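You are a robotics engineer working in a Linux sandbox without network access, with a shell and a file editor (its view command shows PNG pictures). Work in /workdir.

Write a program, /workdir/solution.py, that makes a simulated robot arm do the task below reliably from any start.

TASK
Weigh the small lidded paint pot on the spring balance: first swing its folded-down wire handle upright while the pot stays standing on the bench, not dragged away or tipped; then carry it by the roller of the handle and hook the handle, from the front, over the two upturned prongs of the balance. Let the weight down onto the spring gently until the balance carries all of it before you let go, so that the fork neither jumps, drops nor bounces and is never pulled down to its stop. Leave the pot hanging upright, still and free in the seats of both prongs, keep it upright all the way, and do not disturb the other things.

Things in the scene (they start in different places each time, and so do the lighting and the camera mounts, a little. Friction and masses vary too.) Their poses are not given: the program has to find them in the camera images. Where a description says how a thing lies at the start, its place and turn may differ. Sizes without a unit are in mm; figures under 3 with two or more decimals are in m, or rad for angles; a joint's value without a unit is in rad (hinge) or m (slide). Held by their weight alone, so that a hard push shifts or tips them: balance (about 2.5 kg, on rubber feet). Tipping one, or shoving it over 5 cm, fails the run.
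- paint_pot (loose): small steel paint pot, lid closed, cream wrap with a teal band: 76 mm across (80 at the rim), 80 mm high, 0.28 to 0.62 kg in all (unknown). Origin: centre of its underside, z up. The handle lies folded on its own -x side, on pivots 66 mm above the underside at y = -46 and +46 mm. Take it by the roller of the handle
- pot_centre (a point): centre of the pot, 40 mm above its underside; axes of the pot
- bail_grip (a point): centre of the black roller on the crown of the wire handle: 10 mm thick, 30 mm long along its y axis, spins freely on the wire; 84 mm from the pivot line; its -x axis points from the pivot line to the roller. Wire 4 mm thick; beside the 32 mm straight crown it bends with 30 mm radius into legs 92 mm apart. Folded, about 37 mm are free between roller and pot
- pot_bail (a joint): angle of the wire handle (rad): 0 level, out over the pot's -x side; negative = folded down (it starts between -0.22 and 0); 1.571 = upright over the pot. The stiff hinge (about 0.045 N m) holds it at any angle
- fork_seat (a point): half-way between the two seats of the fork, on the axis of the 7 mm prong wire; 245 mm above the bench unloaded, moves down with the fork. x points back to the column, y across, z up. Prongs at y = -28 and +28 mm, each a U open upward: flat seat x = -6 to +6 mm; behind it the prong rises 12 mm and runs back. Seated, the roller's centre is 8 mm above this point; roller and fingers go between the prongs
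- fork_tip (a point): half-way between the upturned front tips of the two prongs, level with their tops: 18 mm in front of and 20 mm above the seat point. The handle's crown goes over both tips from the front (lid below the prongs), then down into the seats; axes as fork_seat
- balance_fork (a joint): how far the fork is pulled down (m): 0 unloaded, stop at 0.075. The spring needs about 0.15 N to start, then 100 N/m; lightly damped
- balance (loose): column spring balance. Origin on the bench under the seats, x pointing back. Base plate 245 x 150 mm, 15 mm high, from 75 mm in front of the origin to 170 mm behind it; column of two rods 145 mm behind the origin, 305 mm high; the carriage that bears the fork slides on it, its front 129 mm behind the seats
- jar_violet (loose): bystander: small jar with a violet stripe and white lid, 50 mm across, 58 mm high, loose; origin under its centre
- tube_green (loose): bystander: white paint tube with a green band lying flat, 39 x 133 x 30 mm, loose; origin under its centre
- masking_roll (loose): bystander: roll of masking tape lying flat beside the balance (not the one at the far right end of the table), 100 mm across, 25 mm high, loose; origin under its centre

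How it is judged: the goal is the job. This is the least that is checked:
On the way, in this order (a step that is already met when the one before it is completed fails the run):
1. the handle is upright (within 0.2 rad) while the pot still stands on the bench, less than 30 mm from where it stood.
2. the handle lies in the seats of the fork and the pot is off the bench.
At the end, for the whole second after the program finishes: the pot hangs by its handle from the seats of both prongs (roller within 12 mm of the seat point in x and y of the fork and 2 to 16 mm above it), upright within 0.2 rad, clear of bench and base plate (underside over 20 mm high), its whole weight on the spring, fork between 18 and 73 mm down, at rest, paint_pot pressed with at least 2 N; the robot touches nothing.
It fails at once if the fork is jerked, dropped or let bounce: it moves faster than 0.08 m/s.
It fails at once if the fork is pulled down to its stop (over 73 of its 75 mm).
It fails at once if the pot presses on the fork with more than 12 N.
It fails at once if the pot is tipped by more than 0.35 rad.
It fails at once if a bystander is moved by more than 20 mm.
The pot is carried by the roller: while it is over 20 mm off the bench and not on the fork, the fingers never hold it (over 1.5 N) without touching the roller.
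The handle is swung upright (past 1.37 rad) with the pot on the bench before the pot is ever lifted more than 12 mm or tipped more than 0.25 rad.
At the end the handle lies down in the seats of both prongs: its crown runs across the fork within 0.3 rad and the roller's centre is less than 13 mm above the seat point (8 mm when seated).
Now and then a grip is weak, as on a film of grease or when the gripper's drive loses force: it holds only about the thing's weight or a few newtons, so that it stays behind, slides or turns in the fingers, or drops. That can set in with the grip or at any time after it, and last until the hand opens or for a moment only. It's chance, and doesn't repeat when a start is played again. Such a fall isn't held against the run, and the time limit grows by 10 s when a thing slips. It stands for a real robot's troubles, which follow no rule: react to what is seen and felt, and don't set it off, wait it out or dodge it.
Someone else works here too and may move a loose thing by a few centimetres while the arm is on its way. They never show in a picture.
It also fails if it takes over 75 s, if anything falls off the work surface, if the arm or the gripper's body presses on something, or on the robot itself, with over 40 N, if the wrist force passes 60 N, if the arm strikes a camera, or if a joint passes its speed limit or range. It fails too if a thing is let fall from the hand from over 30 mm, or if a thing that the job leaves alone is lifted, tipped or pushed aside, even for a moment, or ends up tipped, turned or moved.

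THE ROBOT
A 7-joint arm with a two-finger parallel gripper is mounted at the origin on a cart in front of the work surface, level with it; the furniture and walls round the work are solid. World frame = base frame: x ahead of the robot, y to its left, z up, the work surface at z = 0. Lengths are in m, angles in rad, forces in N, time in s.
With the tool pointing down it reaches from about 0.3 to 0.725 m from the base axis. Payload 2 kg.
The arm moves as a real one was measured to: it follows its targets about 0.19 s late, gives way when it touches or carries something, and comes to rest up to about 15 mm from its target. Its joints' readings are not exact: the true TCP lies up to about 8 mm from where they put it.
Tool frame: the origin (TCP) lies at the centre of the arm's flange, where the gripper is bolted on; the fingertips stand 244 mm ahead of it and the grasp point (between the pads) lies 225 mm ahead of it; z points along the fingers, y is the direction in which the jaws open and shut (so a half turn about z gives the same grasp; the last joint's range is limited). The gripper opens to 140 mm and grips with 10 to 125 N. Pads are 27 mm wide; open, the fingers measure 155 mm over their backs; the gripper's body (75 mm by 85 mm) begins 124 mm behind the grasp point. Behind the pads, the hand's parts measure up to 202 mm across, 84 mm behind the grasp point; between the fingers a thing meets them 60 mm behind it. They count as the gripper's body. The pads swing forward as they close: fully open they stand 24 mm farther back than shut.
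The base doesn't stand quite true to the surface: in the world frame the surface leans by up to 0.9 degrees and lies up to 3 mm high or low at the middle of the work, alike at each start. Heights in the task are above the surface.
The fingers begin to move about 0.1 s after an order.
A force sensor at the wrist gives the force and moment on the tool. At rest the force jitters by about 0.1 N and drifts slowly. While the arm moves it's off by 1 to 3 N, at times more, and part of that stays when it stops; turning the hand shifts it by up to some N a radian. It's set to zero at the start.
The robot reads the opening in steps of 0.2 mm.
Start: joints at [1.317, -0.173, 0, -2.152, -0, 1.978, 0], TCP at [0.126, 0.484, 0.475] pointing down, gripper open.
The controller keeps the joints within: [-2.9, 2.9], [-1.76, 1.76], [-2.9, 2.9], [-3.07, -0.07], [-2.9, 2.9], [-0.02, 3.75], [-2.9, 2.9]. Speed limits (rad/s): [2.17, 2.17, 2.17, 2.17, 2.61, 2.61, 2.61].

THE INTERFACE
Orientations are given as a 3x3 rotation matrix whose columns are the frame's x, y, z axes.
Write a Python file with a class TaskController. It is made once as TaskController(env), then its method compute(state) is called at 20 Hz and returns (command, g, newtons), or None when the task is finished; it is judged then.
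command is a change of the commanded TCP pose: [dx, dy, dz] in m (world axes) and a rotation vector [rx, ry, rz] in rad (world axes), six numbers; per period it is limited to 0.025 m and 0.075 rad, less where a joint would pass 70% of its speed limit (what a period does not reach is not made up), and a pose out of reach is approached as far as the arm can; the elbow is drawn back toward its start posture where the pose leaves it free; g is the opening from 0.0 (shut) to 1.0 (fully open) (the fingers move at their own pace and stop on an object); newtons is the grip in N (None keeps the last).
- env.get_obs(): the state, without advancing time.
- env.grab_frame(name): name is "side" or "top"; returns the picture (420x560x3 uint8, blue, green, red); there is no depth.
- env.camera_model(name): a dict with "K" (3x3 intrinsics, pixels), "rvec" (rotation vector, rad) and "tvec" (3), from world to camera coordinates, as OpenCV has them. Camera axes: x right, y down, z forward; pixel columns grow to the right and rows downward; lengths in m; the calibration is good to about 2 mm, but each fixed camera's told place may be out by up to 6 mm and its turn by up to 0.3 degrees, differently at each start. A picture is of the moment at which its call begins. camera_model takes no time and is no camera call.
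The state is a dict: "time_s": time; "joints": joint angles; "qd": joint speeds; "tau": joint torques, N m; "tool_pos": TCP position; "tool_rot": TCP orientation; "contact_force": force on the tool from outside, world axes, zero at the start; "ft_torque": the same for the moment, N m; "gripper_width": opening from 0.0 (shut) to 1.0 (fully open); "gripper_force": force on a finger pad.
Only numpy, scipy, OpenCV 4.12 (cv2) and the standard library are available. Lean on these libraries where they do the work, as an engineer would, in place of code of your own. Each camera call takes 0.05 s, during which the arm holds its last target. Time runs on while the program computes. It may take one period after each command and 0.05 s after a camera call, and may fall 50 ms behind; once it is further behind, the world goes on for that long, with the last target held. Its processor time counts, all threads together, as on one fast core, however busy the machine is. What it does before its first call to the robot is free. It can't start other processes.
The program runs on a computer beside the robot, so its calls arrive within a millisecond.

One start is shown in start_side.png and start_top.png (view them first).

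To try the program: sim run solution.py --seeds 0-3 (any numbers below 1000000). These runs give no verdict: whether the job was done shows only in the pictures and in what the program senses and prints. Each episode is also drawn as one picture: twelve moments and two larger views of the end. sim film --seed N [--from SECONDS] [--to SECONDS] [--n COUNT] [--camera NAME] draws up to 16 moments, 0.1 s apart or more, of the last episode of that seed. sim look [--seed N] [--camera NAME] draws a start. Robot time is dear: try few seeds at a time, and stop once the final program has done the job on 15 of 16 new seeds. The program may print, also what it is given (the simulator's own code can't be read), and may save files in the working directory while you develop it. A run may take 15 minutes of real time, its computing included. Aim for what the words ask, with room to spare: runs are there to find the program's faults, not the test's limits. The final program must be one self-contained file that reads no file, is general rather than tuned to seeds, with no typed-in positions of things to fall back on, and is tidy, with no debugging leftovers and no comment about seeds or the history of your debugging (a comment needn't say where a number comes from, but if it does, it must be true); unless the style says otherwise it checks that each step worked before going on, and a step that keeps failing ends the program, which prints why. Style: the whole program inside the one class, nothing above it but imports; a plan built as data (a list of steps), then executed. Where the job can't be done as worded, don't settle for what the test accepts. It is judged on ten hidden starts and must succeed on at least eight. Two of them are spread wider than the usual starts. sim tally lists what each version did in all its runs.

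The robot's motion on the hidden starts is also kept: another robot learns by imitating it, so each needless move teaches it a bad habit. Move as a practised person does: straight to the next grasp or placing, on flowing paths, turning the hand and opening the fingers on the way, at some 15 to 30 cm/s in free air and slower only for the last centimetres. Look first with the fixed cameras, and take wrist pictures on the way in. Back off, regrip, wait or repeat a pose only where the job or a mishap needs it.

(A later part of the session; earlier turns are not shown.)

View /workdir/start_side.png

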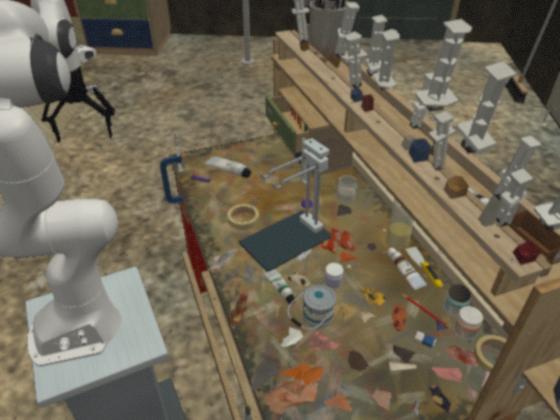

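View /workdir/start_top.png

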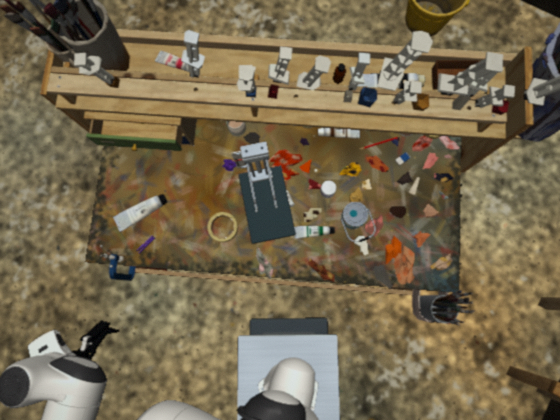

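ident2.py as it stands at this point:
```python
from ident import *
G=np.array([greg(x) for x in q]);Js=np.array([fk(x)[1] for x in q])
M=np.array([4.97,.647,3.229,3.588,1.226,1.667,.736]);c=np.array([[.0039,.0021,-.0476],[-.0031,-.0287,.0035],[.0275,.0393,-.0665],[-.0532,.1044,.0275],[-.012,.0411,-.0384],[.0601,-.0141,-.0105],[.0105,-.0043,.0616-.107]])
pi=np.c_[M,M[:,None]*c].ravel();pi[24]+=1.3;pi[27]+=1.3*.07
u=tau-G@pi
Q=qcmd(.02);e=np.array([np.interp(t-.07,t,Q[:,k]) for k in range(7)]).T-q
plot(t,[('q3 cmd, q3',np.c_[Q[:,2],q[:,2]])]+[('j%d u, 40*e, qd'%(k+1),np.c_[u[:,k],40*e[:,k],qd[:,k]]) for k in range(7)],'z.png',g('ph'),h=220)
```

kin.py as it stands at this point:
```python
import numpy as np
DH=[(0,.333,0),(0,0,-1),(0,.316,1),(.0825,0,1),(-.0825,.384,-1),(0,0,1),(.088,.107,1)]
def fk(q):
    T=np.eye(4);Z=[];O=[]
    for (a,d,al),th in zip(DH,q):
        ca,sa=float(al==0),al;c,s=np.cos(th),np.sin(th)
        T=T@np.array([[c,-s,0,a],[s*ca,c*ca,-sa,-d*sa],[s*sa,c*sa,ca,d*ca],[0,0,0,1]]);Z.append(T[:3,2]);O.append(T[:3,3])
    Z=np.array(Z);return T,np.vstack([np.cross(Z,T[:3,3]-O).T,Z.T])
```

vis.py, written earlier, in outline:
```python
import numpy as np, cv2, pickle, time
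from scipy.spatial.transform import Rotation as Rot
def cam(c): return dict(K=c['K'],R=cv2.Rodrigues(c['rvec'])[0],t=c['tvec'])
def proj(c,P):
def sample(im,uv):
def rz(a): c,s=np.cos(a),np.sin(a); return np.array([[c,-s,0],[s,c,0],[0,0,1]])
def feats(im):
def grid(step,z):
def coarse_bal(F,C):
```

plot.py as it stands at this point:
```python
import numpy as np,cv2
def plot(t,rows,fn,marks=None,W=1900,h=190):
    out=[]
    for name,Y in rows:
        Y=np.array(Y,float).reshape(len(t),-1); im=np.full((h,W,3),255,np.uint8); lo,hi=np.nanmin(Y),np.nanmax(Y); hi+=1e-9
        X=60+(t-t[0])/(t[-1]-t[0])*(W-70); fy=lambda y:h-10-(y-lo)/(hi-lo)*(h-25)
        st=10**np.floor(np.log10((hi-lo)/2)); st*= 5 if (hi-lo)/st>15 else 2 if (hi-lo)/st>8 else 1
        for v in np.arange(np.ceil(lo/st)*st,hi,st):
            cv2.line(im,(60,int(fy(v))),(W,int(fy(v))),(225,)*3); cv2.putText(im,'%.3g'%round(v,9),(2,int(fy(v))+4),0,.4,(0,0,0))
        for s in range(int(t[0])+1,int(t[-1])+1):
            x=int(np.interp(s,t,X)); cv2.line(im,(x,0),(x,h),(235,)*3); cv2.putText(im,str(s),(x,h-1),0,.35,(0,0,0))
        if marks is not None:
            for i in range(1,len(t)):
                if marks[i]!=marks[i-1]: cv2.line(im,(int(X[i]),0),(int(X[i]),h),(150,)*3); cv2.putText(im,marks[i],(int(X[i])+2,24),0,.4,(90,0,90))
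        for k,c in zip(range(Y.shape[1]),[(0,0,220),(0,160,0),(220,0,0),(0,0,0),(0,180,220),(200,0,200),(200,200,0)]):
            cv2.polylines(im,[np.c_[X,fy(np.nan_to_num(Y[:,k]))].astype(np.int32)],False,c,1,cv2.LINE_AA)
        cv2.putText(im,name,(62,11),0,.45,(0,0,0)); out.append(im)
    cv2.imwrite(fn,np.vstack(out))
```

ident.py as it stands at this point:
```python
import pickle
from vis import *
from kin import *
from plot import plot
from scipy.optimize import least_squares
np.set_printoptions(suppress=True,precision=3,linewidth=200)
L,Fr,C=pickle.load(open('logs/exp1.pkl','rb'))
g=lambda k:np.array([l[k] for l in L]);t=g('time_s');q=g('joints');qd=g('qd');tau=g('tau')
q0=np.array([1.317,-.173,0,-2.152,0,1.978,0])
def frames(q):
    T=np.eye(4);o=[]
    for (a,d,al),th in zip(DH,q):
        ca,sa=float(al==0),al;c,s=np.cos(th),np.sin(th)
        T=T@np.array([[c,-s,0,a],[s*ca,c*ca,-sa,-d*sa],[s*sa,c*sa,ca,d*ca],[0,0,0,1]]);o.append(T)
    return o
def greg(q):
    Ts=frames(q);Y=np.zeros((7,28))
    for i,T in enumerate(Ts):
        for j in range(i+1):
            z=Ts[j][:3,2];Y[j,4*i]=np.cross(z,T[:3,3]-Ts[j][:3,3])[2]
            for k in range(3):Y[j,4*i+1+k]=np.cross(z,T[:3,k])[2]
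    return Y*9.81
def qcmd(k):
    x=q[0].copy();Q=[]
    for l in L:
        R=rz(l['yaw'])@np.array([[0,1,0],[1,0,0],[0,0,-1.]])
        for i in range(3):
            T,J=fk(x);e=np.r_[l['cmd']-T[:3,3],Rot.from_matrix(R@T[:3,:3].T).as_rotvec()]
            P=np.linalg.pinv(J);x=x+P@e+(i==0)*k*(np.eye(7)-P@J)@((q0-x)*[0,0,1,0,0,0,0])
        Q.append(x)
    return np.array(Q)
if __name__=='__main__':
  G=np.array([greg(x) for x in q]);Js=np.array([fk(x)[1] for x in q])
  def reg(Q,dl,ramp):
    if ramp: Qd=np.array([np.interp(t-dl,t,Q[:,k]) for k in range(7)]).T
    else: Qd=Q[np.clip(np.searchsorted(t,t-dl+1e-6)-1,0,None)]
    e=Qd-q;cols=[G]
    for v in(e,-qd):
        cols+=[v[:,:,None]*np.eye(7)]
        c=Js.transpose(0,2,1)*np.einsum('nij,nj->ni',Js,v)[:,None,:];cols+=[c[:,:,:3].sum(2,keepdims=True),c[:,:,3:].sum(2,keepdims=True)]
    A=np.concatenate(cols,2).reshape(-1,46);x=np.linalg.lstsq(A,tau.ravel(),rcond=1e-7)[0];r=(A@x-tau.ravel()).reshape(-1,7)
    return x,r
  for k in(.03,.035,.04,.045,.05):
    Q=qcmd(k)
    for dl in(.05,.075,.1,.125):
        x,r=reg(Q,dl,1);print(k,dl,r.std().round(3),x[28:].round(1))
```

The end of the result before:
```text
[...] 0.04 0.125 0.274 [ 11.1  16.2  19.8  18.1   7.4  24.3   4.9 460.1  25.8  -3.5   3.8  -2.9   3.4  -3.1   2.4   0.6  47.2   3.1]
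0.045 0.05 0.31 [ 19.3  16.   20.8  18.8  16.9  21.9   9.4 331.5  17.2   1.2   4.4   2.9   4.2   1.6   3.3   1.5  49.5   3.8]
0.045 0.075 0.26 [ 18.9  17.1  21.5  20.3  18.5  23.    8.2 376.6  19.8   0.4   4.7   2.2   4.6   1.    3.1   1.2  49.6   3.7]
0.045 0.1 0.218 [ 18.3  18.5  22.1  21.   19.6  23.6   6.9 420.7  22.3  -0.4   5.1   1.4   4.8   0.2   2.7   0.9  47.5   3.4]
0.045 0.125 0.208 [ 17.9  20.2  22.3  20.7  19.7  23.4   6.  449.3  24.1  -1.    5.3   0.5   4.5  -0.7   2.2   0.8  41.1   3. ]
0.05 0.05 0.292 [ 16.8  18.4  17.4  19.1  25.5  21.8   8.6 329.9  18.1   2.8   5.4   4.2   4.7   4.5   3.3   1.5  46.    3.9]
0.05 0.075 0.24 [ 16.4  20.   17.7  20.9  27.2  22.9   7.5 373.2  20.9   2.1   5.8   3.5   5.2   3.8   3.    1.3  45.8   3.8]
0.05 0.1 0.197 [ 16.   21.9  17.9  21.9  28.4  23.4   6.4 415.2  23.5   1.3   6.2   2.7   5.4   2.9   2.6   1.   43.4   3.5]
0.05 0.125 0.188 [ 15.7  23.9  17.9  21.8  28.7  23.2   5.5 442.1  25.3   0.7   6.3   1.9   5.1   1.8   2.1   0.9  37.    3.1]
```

```bash
cd /workdir; cat > ident2.py <<'E'
from ident import *
G=np.array([greg(x) for x in q]);Js=np.array([fk(x)[1] for x in q])
def reg(Q,dl,lp):
    tt=np.arange(t[0],t[-1]+.1,.005)
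    Z=Q[np.clip(np.searchsorted(t,tt-dl+1e-6)-1,0,None)]
    from scipy.signal import lfilter
    a=np.exp(-.005/lp);Z=lfilter([1-a],[1,-a],Z-Q[0],axis=0)+Q[0]
    e=np.array([np.interp(t,tt,Z[:,k]) for k in range(7)]).T-q;cols=[G]
    for v in(e,-qd):
        cols+=[v[:,:,None]*np.eye(7)]
        c=Js.transpose(0,2,1)*np.einsum('nij,nj->ni',Js,v)[:,None,:];cols+=[c[:,:,:3].sum(2,keepdims=True),c[:,:,3:].sum(2,keepdims=True)]
    A=np.concatenate(cols,2).reshape(-1,46);x=np.linalg.lstsq(A,tau.ravel(),rcond=1e-7)[0];r=(A@x-tau.ravel()).reshape(-1,7)
    return x,r,e
best=(9,)
for k in(.048,.05,.053,.056,.06):
    Q=qcmd(k);b=(9,)
    for dl in(0,.02,.04,.06,.08,.1):
      for lp in(.01,.03,.05,.08,.12):
        x,r,e=reg(Q,dl,lp)
        if r.std()<b[0]:b=(r.std(),k,dl,lp,x,r,e,Q)
    print(b[:4],b[4][28:].round(1))
    if b[0]<best[0]:best=b
_,k,dl,lp,x,r,e,Q=best;u=tau-G@x[:28]
pickle.dump(best,open('logs/id.pkl','wb'))
plot(t,[('q3 cmd, q3',np.c_[Q[:,2],q[:,2]])]+[('j%d u, fit, qd'%(k+1),np.c_[u[:,k],u[:,k]+r[:,k],qd[:,k]]) for k in range(7)],'z.png',g('ph'),h=220)
E
python3 ident2.py
```

View /workdir/z.png

```text
(np.float64(0.1916385296198924), 0.048, 0.08, 0.03) [ 16.9  22.7  19.7  21.6  26.3  23.2   5.7 444.1  24.8   0.1   5.9   1.4   4.9   0.9   2.    0.8  37.5   3. ]
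(np.float64(0.18818401907713805), 0.05, 0.04, 0.08) [ 15.6  24.2  17.8  22.1  29.6  23.6   5.6 435.9  25.3   0.3   5.9   1.5   4.6   1.5   1.8   0.8  30.8   2.7]
(np.float64(0.18912260064547928), 0.053, 0.04, 0.08) [ 13.8  25.7  15.5  22.3  30.7  23.6   5.3 433.   25.9   0.8   6.3   1.8   4.8   2.3   1.8   0.8  29.4   2.8]
(np.float64(0.19440731936475325), 0.056, 0.04, 0.08) [ 12.2  26.8  13.7  22.3  29.6  23.6   5.1 430.5  26.3   1.2   6.5   2.    4.8   2.6   1.8   0.9  28.4   2.8]
(np.float64(0.20380596110263738), 0.06, 0.04, 0.08) [ 10.7  28.1  11.7  22.3  26.8  23.5   4.8 427.7  26.5   1.5   6.7   2.    4.9   2.6   1.8   0.9  27.5   2.8]
```

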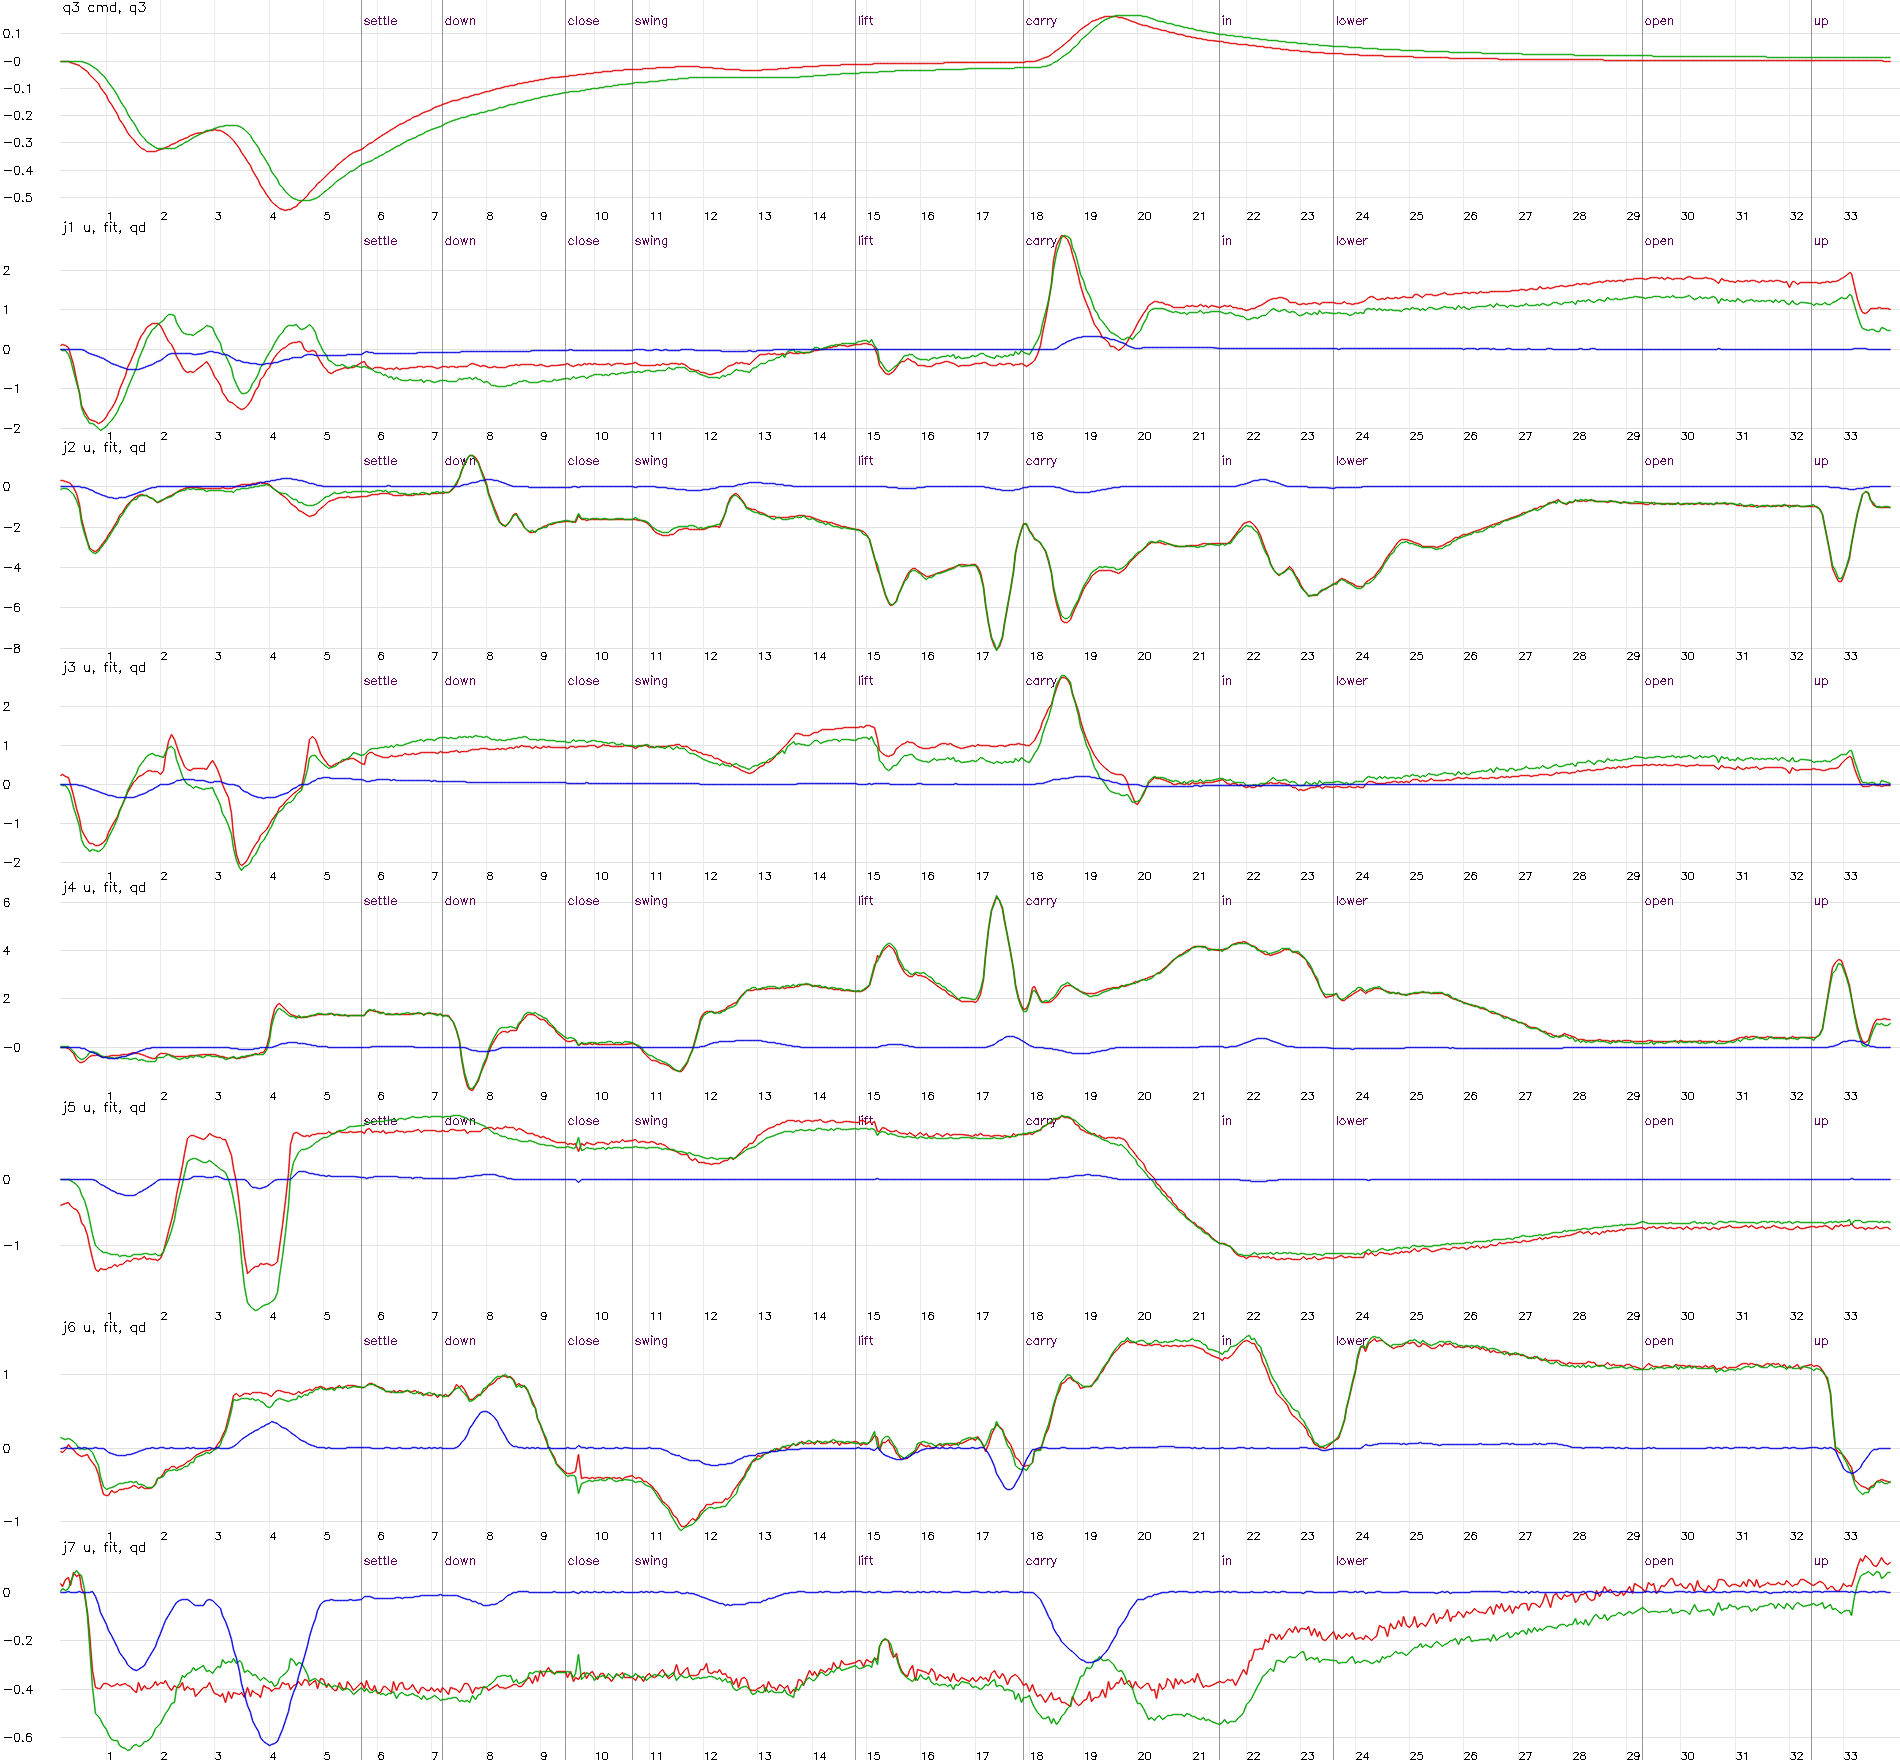

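```bash
cd /workdir; cat > armsim.py <<'E'
import numpy as np
from scipy.spatial.transform import Rotation as Rot
from kin import *
Mm=np.array([4.97,.647,3.229,3.588,1.226,1.667,2.0]);cm=np.array([[.0039,.0021,-.0476],[-.0031,-.0287,.0035],[.0275,.0393,-.0665],[-.0532,.1044,.0275],[-.012,.0411,-.0384],[.0601,-.0141,-.0105],[.004,0,.03]])
In=[.01,.02,.025,.025,.025,.004,.012]
def mass(q):
    T=np.eye(4);Z=[];O=[];M=np.zeros((7,7))
    for i,((a,d,al),th) in enumerate(zip(DH,q)):
        ca,sa=float(al==0),al;c,s=np.cos(th),np.sin(th)
        T=T@np.array([[c,-s,0,a],[s*ca,c*ca,-sa,-d*sa],[s*sa,c*sa,ca,d*ca],[0,0,0,1]]);Z.append(T[:3,2]);O.append(T[:3,3])
        z=np.array(Z);v=np.cross(z,T[:3,3]+T[:3,:3]@cm[i]-O);M[:i+1,:i+1]+=Mm[i]*v@v.T+In[i]*z@z.T
    return M
KQ=np.array([40,30,50,25,35,25,10.]);DQ=np.array([4,6,5,5,3,2,1.]);KX=np.array([400]*3+[15]*3);DX=np.array([37]*3+[2]*3)
class Arm:
    def __init__(s,q,fr=(.4,.8,.9,.85,.9,.6,.38),arm=.1,dl=.09,ks=1.,kr=1.,ds=1.,kn=.04,bias=np.zeros(7)):
        s.q=np.array(q,float);s.v=np.zeros(7);s.qc=s.q.copy();s.T=fk(s.q)[0];s.t=0;s.H=[(-9,s.qc),(0,s.qc)];s.fr=np.array(fr);s.arm=arm;s.dl=dl;s.ks=ks;s.ds=ds;s.kr=kr;s.kn=kn;s.f=np.zeros(7);s.bias=bias
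    def command(s,d):
        s.T=s.T.copy();s.T[:3,3]+=d[:3];s.T[:3,:3]=Rot.from_rotvec(d[3:]).as_matrix()@s.T[:3,:3];x=s.qc
        for i in range(2):
            T,J=fk(x);e=np.r_[s.T[:3,3]-T[:3,3],Rot.from_matrix(s.T[:3,:3]@T[:3,:3].T).as_rotvec()]
            P=np.linalg.pinv(J);x=x+P@e-(i==0)*s.kn*(np.eye(7)-P@J)[:,2]*x[2]
        s.H=s.H[-10:]+[(s.t+1e-6,s.qc),(s.t+.05,x)];s.qc=x
    def step(s,F=np.zeros(3)):
        T,J=fk(s.q);M=mass(s.q)+s.arm*np.eye(7);K=np.diag(KQ)+J.T*(KX*np.repeat([s.ks,s.kr],3))@J;D=(np.diag(DQ)+J.T*DX@J)*s.ds
        h=.01;A=np.linalg.inv(M+h*D/2);te=J.T@np.r_[F,np.cross(T[:3,2]*.225,F)]+s.bias
        ht=np.array([a for a,_ in s.H]);hq=np.array([b for _,b in s.H]);Al=A.tolist();fr=s.fr.tolist()
        for i in range(5):
            s.t+=h;j=np.searchsorted(ht,s.t-s.dl)
            qc=hq[-1] if j>=len(ht) else hq[j-1]+(hq[j]-hq[j-1])*(s.t-s.dl-ht[j-1])/(ht[j]-ht[j-1])
            v=s.v+h*A@(K@(qc-s.q-s.v*h/2)-D@s.v+te+s.f)
            for it in range(4):
                for k in range(7):
                    n=min(max(s.f[k]-v[k]/(h*Al[k][k]),-fr[k]),fr[k]);v+=h*A[k]*(n-s.f[k]);s.f[k]=n
            s.q=s.q+h*(v+s.v)/2;s.v=v
    def obs(s):
        T=fk(s.q)[0];return dict(time_s=s.t,joints=s.q.copy(),qd=s.v.copy(),tool_pos=T[:3,3],tool_rot=T[:3,:3])
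E
cat > fitarm.py <<'E'
from armsim import *
import pickle
from vis import rz
from plot import plot
from scipy.optimize import least_squares
from scipy.ndimage import gaussian_filter1d
from multiprocessing import Pool
np.set_printoptions(suppress=True,precision=3,linewidth=200)
L,Fr,C=pickle.load(open('logs/exp1.pkl','rb'))
g=lambda k:np.array([l[k] for l in L]);t=g('time_s');Fm=gaussian_filter1d(g('contact_force'),3,axis=0)
Fm[t<9.5]=0;m=(t>15.2)&(t<24);Fm[m]=[0,0,-4.7]
def run(p):
    a=Arm(L[0]['joints'],p[:7],p[7],p[8],p[9],p[10],p[11],p[12],np.r_[0,p[13],0,p[14],0,p[15],0]);a.t=t[0];o=[];Q=[];a.T[:3,3]=[.126,.4844,.475]
    Rp=Rot.from_matrix(L[0]['tool_rot']);c=L[0]['tool_pos']
    a.T[:3,3]=c
    for l,F in zip(L,Fm):
        while a.t<l['time_s']-.01:a.step(F)
        s=a.obs();o.append(s['tool_pos']+s['tool_rot'][:,2]*.225);Q.append(a.q)
        R=Rot.from_matrix(rz(l['yaw'])@np.array([[0,1,0],[1,0,0],[0,0,-1.]]))
        a.command(np.r_[l['cmd']-c,(R*Rp.inv()).as_rotvec()]);c=l['cmd'];Rp=R
    return np.array(o),np.array(Q)
def res(p):
    o,Q=run(p);return np.r_[(o-g('gp')).ravel()*1e3,(Q-g('joints')).ravel()*50]
p=np.array([.4,.8,.9,.85,.9,.6,.38,.1,.08,1,1,1,.04,0,0,0]);S=np.array([.2]*7+[.08,.02,.2,.3,.2,.005,.3,.3,.1])
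with Pool(4) as P:
  for it in range(6):
    R=P.map(res,[p]+[p+e*S*.15 for e in np.eye(16)]);r=R[0];J=((np.array(R[1:])-r)/.15).T
    print(r[:len(t)*3].std(),r.std(),p);p=p-S*np.linalg.solve(J.T@J+60*np.eye(16),J.T@r)
o,Q=run(p);old=np.array([np.interp(t-.2,t,g('ref')[:,k]) for k in range(3)]).T
plot(t,[('real/sim',1e3*np.c_[(g('gp')-old)[:,k],(o-old)[:,k]]) for k in range(3)],'z.png',g('ph'),h=250)
E
time OMP_NUM_THREADS=1 python3 fitarm.py
```

View /workdir/z.png

```text
1.9462569850321985 1.339921584992324 [0.4  0.8  0.9  0.85 0.9  0.6  0.38 0.1  0.08 1.   1.   1.   0.04 0.   0.   0.  ]
0.6476560674786315 0.5641724902213393 [ 0.59   0.88   0.858  0.826  0.708  0.664  0.321  0.057  0.065  0.971  0.948  1.122  0.045  0.811 -0.422  0.008]
0.6204253123074588 0.5356140121022795 [ 0.67   0.898  0.896  0.854  0.698  0.661  0.308  0.059  0.064  0.988  0.897  1.138  0.047  0.938 -0.423 -0.02 ]
0.6207741714112857 0.5308041466550848 [ 0.725  0.909  0.936  0.866  0.7    0.657  0.304  0.063  0.063  0.997  0.874  1.147  0.047  0.983 -0.416 -0.038]
0.6236457484736759 0.5289445263032273 [ 0.761  0.914  0.969  0.872  0.703  0.655  0.303  0.066  0.063  1.001  0.866  1.151  0.047  1.005 -0.411 -0.049]
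0.6265023511306705 0.5281021648299187 [ 0.785  0.917  0.996  0.875  0.704  0.655  0.303  0.069  0.062  1.002  0.865  1.154  0.048  1.017 -0.408 -0.056]

real	0m24.054s
user	1m19.138s
sys	0m0.121s
```

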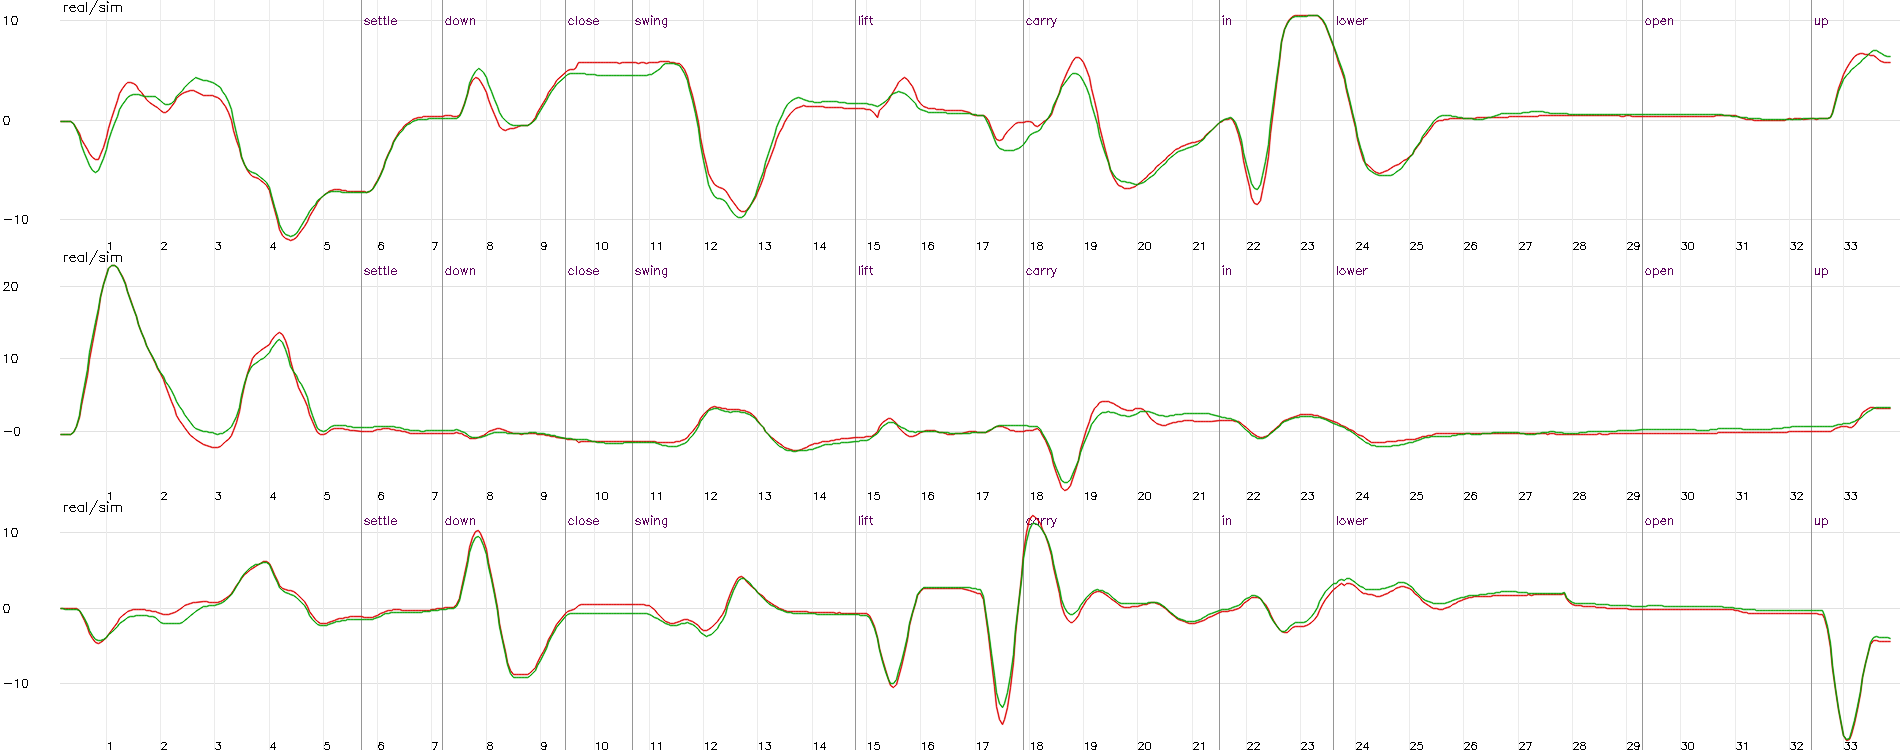

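```bash
cd /workdir; cat > tune.py <<'E'
from armsim import *
from vis import rz
from plot import plot
from multiprocessing import Pool
import sys
np.set_printoptions(suppress=True,precision=3,linewidth=200)
FR=np.array([.6,.9,.95,.87,.72,.65,.32]);DN=np.array([[0,1,0],[1,0,0],[0,0,-1.]])
def traj(y):
    K=[(0,[.126,.484,.249,-.25]),(3.2,[.42,y,.15,.3]),(4.3,[.42,y,.055,.3]),(5,[.42,y,.055,.3]),(7,None),(7.2,[.5,y+.025,.15,.3]),(8.3,[.49,y+.02,.28,.3]),(10,[.46,-y*.6,.29,0]),(11,[.52,-y*.6,.29,0]),(14,[.52,-y*.6,.2,0]),(15.5,[.52,-y*.6,.2,0]),(16.3,[.52,-y*.6,.26,0]),(17,[.52,-y*.6,.26,0])]
    def f(t):
        p=np.array(K[0][1]);t0=0
        for t1,q in K[1:]:
            u=np.clip((t-t0)/(t1-t0),0,1);u=u*u*(3-2*u)
            if q is None:
                a=-.13+1.7*u;d=.084*(np.cos(.13)-np.cos(a));r=p+[d*.955,d*.296,.084*(np.sin(a)+np.sin(.13)),0]
            else:r=p+(q-p)*u
            if t<t1:return r
            p=r;t0=t1
        return p
    return f
def run(arg):
    P,seed=arg;kp,ki,kd,fs,eps,c,m,ds,dl,kpr,mz=P
    rng=np.random.default_rng(seed);u=lambda n=None:rng.uniform(-1,1,n)
    a=Arm([1.317,-.171,0,-2.152,0,1.978,0],FR*(1+.25*u(7)),.07,.063+.015*u(),1+.1*u(),.87,1.15+.1*u(),.047,np.r_[0,1,0,-.4,0,0,0]*(1+.5*u()))
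    f=traj(.22*(-1)**seed);W=4.5+1.7*u();H=[np.r_[-1,f(0)]];cp=a.T[:3,3].copy();cR=Rot.from_matrix(a.T[:3,:3]);I=np.zeros(3);load=0;o=[];k=0
    def F():
        z=(fk(a.q)[0]@[0,0,.225,1])[2]
        return np.array([0,0,-W*np.clip((a.t-7.35)/.2,0,1)*(1 if a.t<11 else np.clip((z-.2)/.045,0,1)*(a.t<15))])
    w0=np.array([1,4,6,4,1])/16;w1=np.array([1,2,0,-2,-1])/.4;w2=np.array([1,0,-2,0,1])/.01;lag=np.arange(5)*.05
    while a.t<17:
        k+=1
        if k%8==0 and a.t<11:a.step(F())
        s=a.obs();t=a.t;H=H[-14:]+[np.r_[t,f(t)]];h=np.array(H)
        tap=lambda t:np.array([np.interp(t-lag,h[:,0],h[:,i]) for i in range(1,5)]).T
        n=tap(t);r,v,ac=w0@n,w1@n,w2@n;n=tap(t-dl);want,wv=w0@n,w1@n
        T,J=fk(s['joints']);lever=T[:3,2]*.225;gp=T[:3,3]+lever;Jg=J.copy();Jg[:3]+=np.cross(J[3:].T,lever).T
        e=np.r_[want[:3]-gp,Rot.from_matrix(rz(want[3])@DN@T[:3,:3].T).as_rotvec()];ev=wv[:3]-Jg[:3]@(s['qd']+rng.normal(0,.003,7))
        Pi=np.linalg.pinv(Jg);null=-(np.eye(7)-Pi@Jg)[:,2]*s['joints'][2]*.95
        tw=np.r_[v[:3],0,0,v[3]];qf=Pi@tw
        load+=.3*(F()[2]+rng.normal(0,.3)-load)
        K=np.diag(KQ)+J.T*KX@J;D=np.diag(DQ)+J.T*DX@J
        tau=fs*FR*np.tanh((qf+null+c*Pi@e)/eps)+ds*D@qf+J[:3].T@(np.array([m,m,mz])*ac[:3])-Jg[2]*(load-2)
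        I+=ki*.05*np.clip(e[:3],-.004,.004)
        d=J@np.linalg.solve(K,tau)
        R=Rot.from_rotvec(d[3:]+kpr*e[3:])*Rot.from_matrix(rz(r[3])@DN)
        p=r[:3]+[0,0,.225]+d[:3]+kp*e[:3]+kd*ev+I
        dp=p-cp;dp*=min(1,.0249/np.linalg.norm(dp));dr=(R*cR.inv()).as_rotvec();dr*=min(1,.074/np.linalg.norm(dr));cp+=dp;cR=Rot.from_rotvec(dr)*cR
        a.command(np.r_[dp,dr]);o.append(np.r_[t,e,Jg[:3]@s['qd']-wv[:3],dp,dr]);a.step(F())
    return np.array(o)
def cost(arg):
    o=run(arg);o=o[o[:,0]>2.5];w=np.where(o[:,0]>11,2,1)[:,None]
    return np.mean((o[:,1:4]*1e3)**2*w)+np.mean((o[:,4:7]*80)**2)+np.mean((o[:,7:10]*200)**2*w)+np.mean((np.diff(o[:,10:13],axis=0)*250)**2)
if __name__=='__main__':
  mu=np.log([.7,2,.04,.9,.02,2,6,1.1,.11,.5,7]);sg=np.array([.5,.5,.7,.15,.6,.6,.3,.12,.12,.6,.3]);rng=np.random.default_rng(0)
  with Pool(4) as Pl:
    for it in range(10):
        X=mu+sg*rng.normal(size=(32,11));X[0]=mu;c=np.array(Pl.map(cost,[(np.exp(x),s+it*4) for x in X for s in range(4)])).reshape(32,4).mean(1)
        b=X[np.argsort(c)[:8]];print(c[0].round(2),c.min().round(2),np.exp(mu),flush=True);mu=b.mean(0);sg=.6*sg+.4*b.std(0)*1.1
  print(np.exp(mu));rows=[]
  for s in(100,101,102):
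    o=run((np.exp(mu),s));rows+=[('err mm',o[:,1:4]*1e3),('rot',o[:,4:7]),('verr',o[:,7:10])]
  plot(o[:,0],rows,'z.png',h=170)
E
time OMP_NUM_THREADS=1 python3 tune.py
```

View /workdir/z.png

```text
5.16 4.04 [0.7  2.   0.04 0.9  0.02 2.   6.   1.1  0.11 0.5  7.  ]
4.57 3.94 [0.505 1.943 0.029 0.937 0.014 2.097 6.317 1.106 0.107 0.397 6.527]
5.09 4.78 [0.342 1.588 0.035 0.942 0.018 2.632 6.325 1.146 0.109 0.421 7.429]
3.86 3.86 [0.371 1.425 0.033 0.94  0.017 3.84  6.102 1.187 0.112 0.449 7.325]
4.19 4.03 [0.389 1.092 0.035 0.978 0.014 3.519 5.493 1.183 0.115 0.516 6.895]
3.95 3.87 [0.367 1.123 0.036 0.96  0.013 4.173 5.188 1.194 0.118 0.548 6.933]
3.48 3.46 [0.325 0.963 0.034 0.974 0.011 4.725 5.169 1.174 0.115 0.566 6.867]
3.72 3.72 [0.299 1.124 0.039 0.948 0.01  4.061 4.91  1.158 0.115 0.616 7.261]
4.07 3.74 [0.256 1.181 0.045 0.947 0.01  4.633 4.809 1.17  0.115 0.553 7.15 ]
3.64 3.25 [0.24  1.208 0.041 0.953 0.009 4.566 5.234 1.185 0.123 0.598 7.115]
[0.235 1.282 0.041 0.934 0.009 3.656 4.788 1.162 0.118 0.692 7.041]

real	2m51.832s
user	11m16.538s
sys	0m0.151s
```

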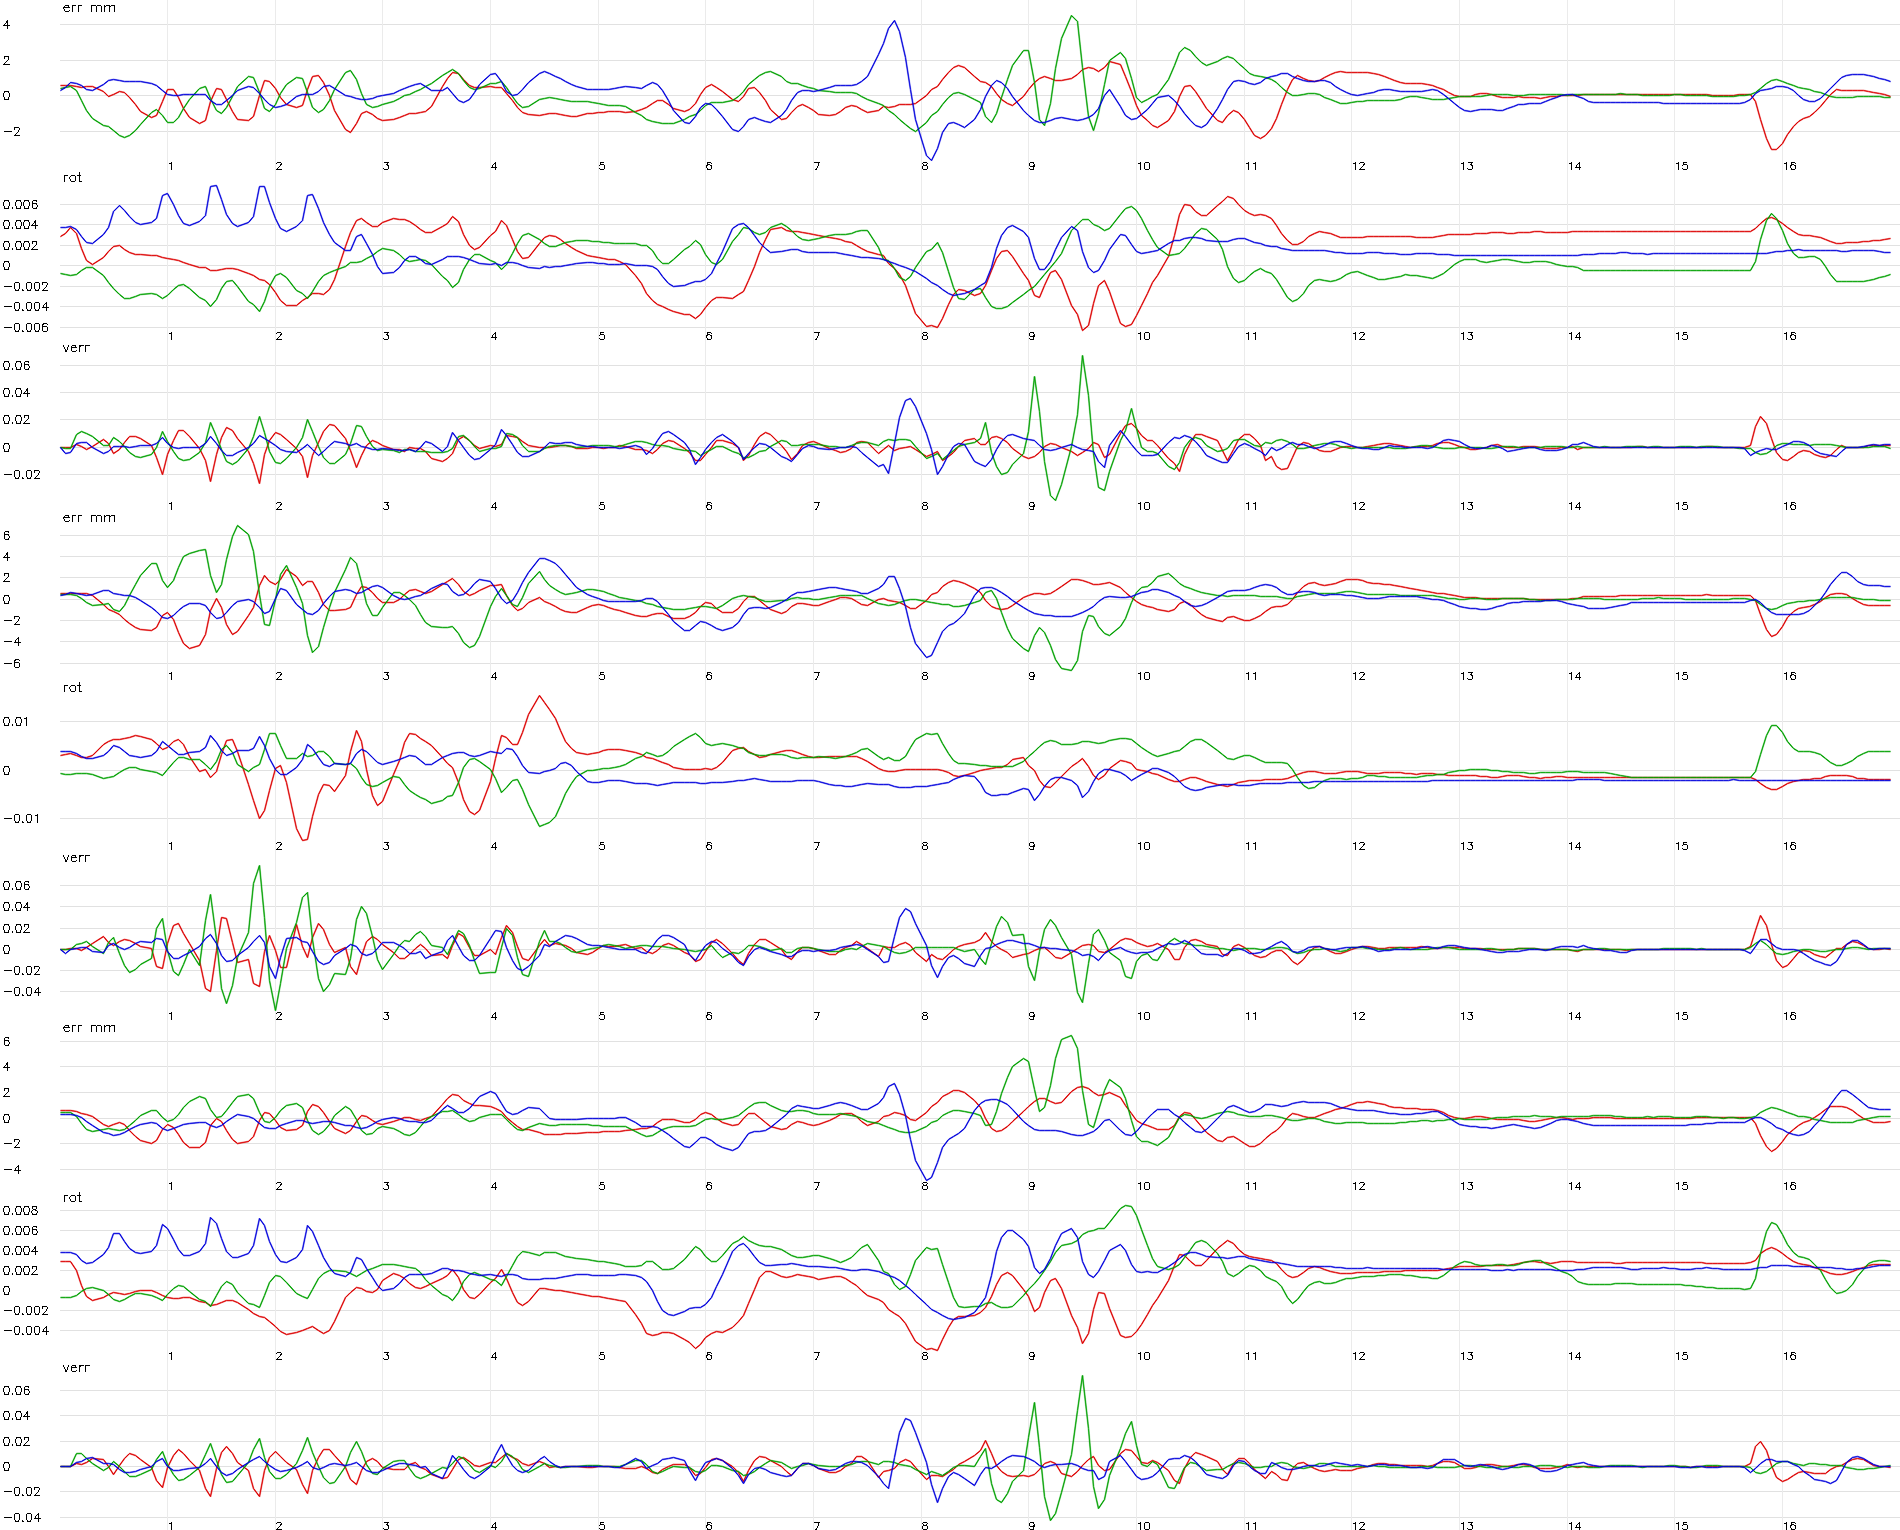

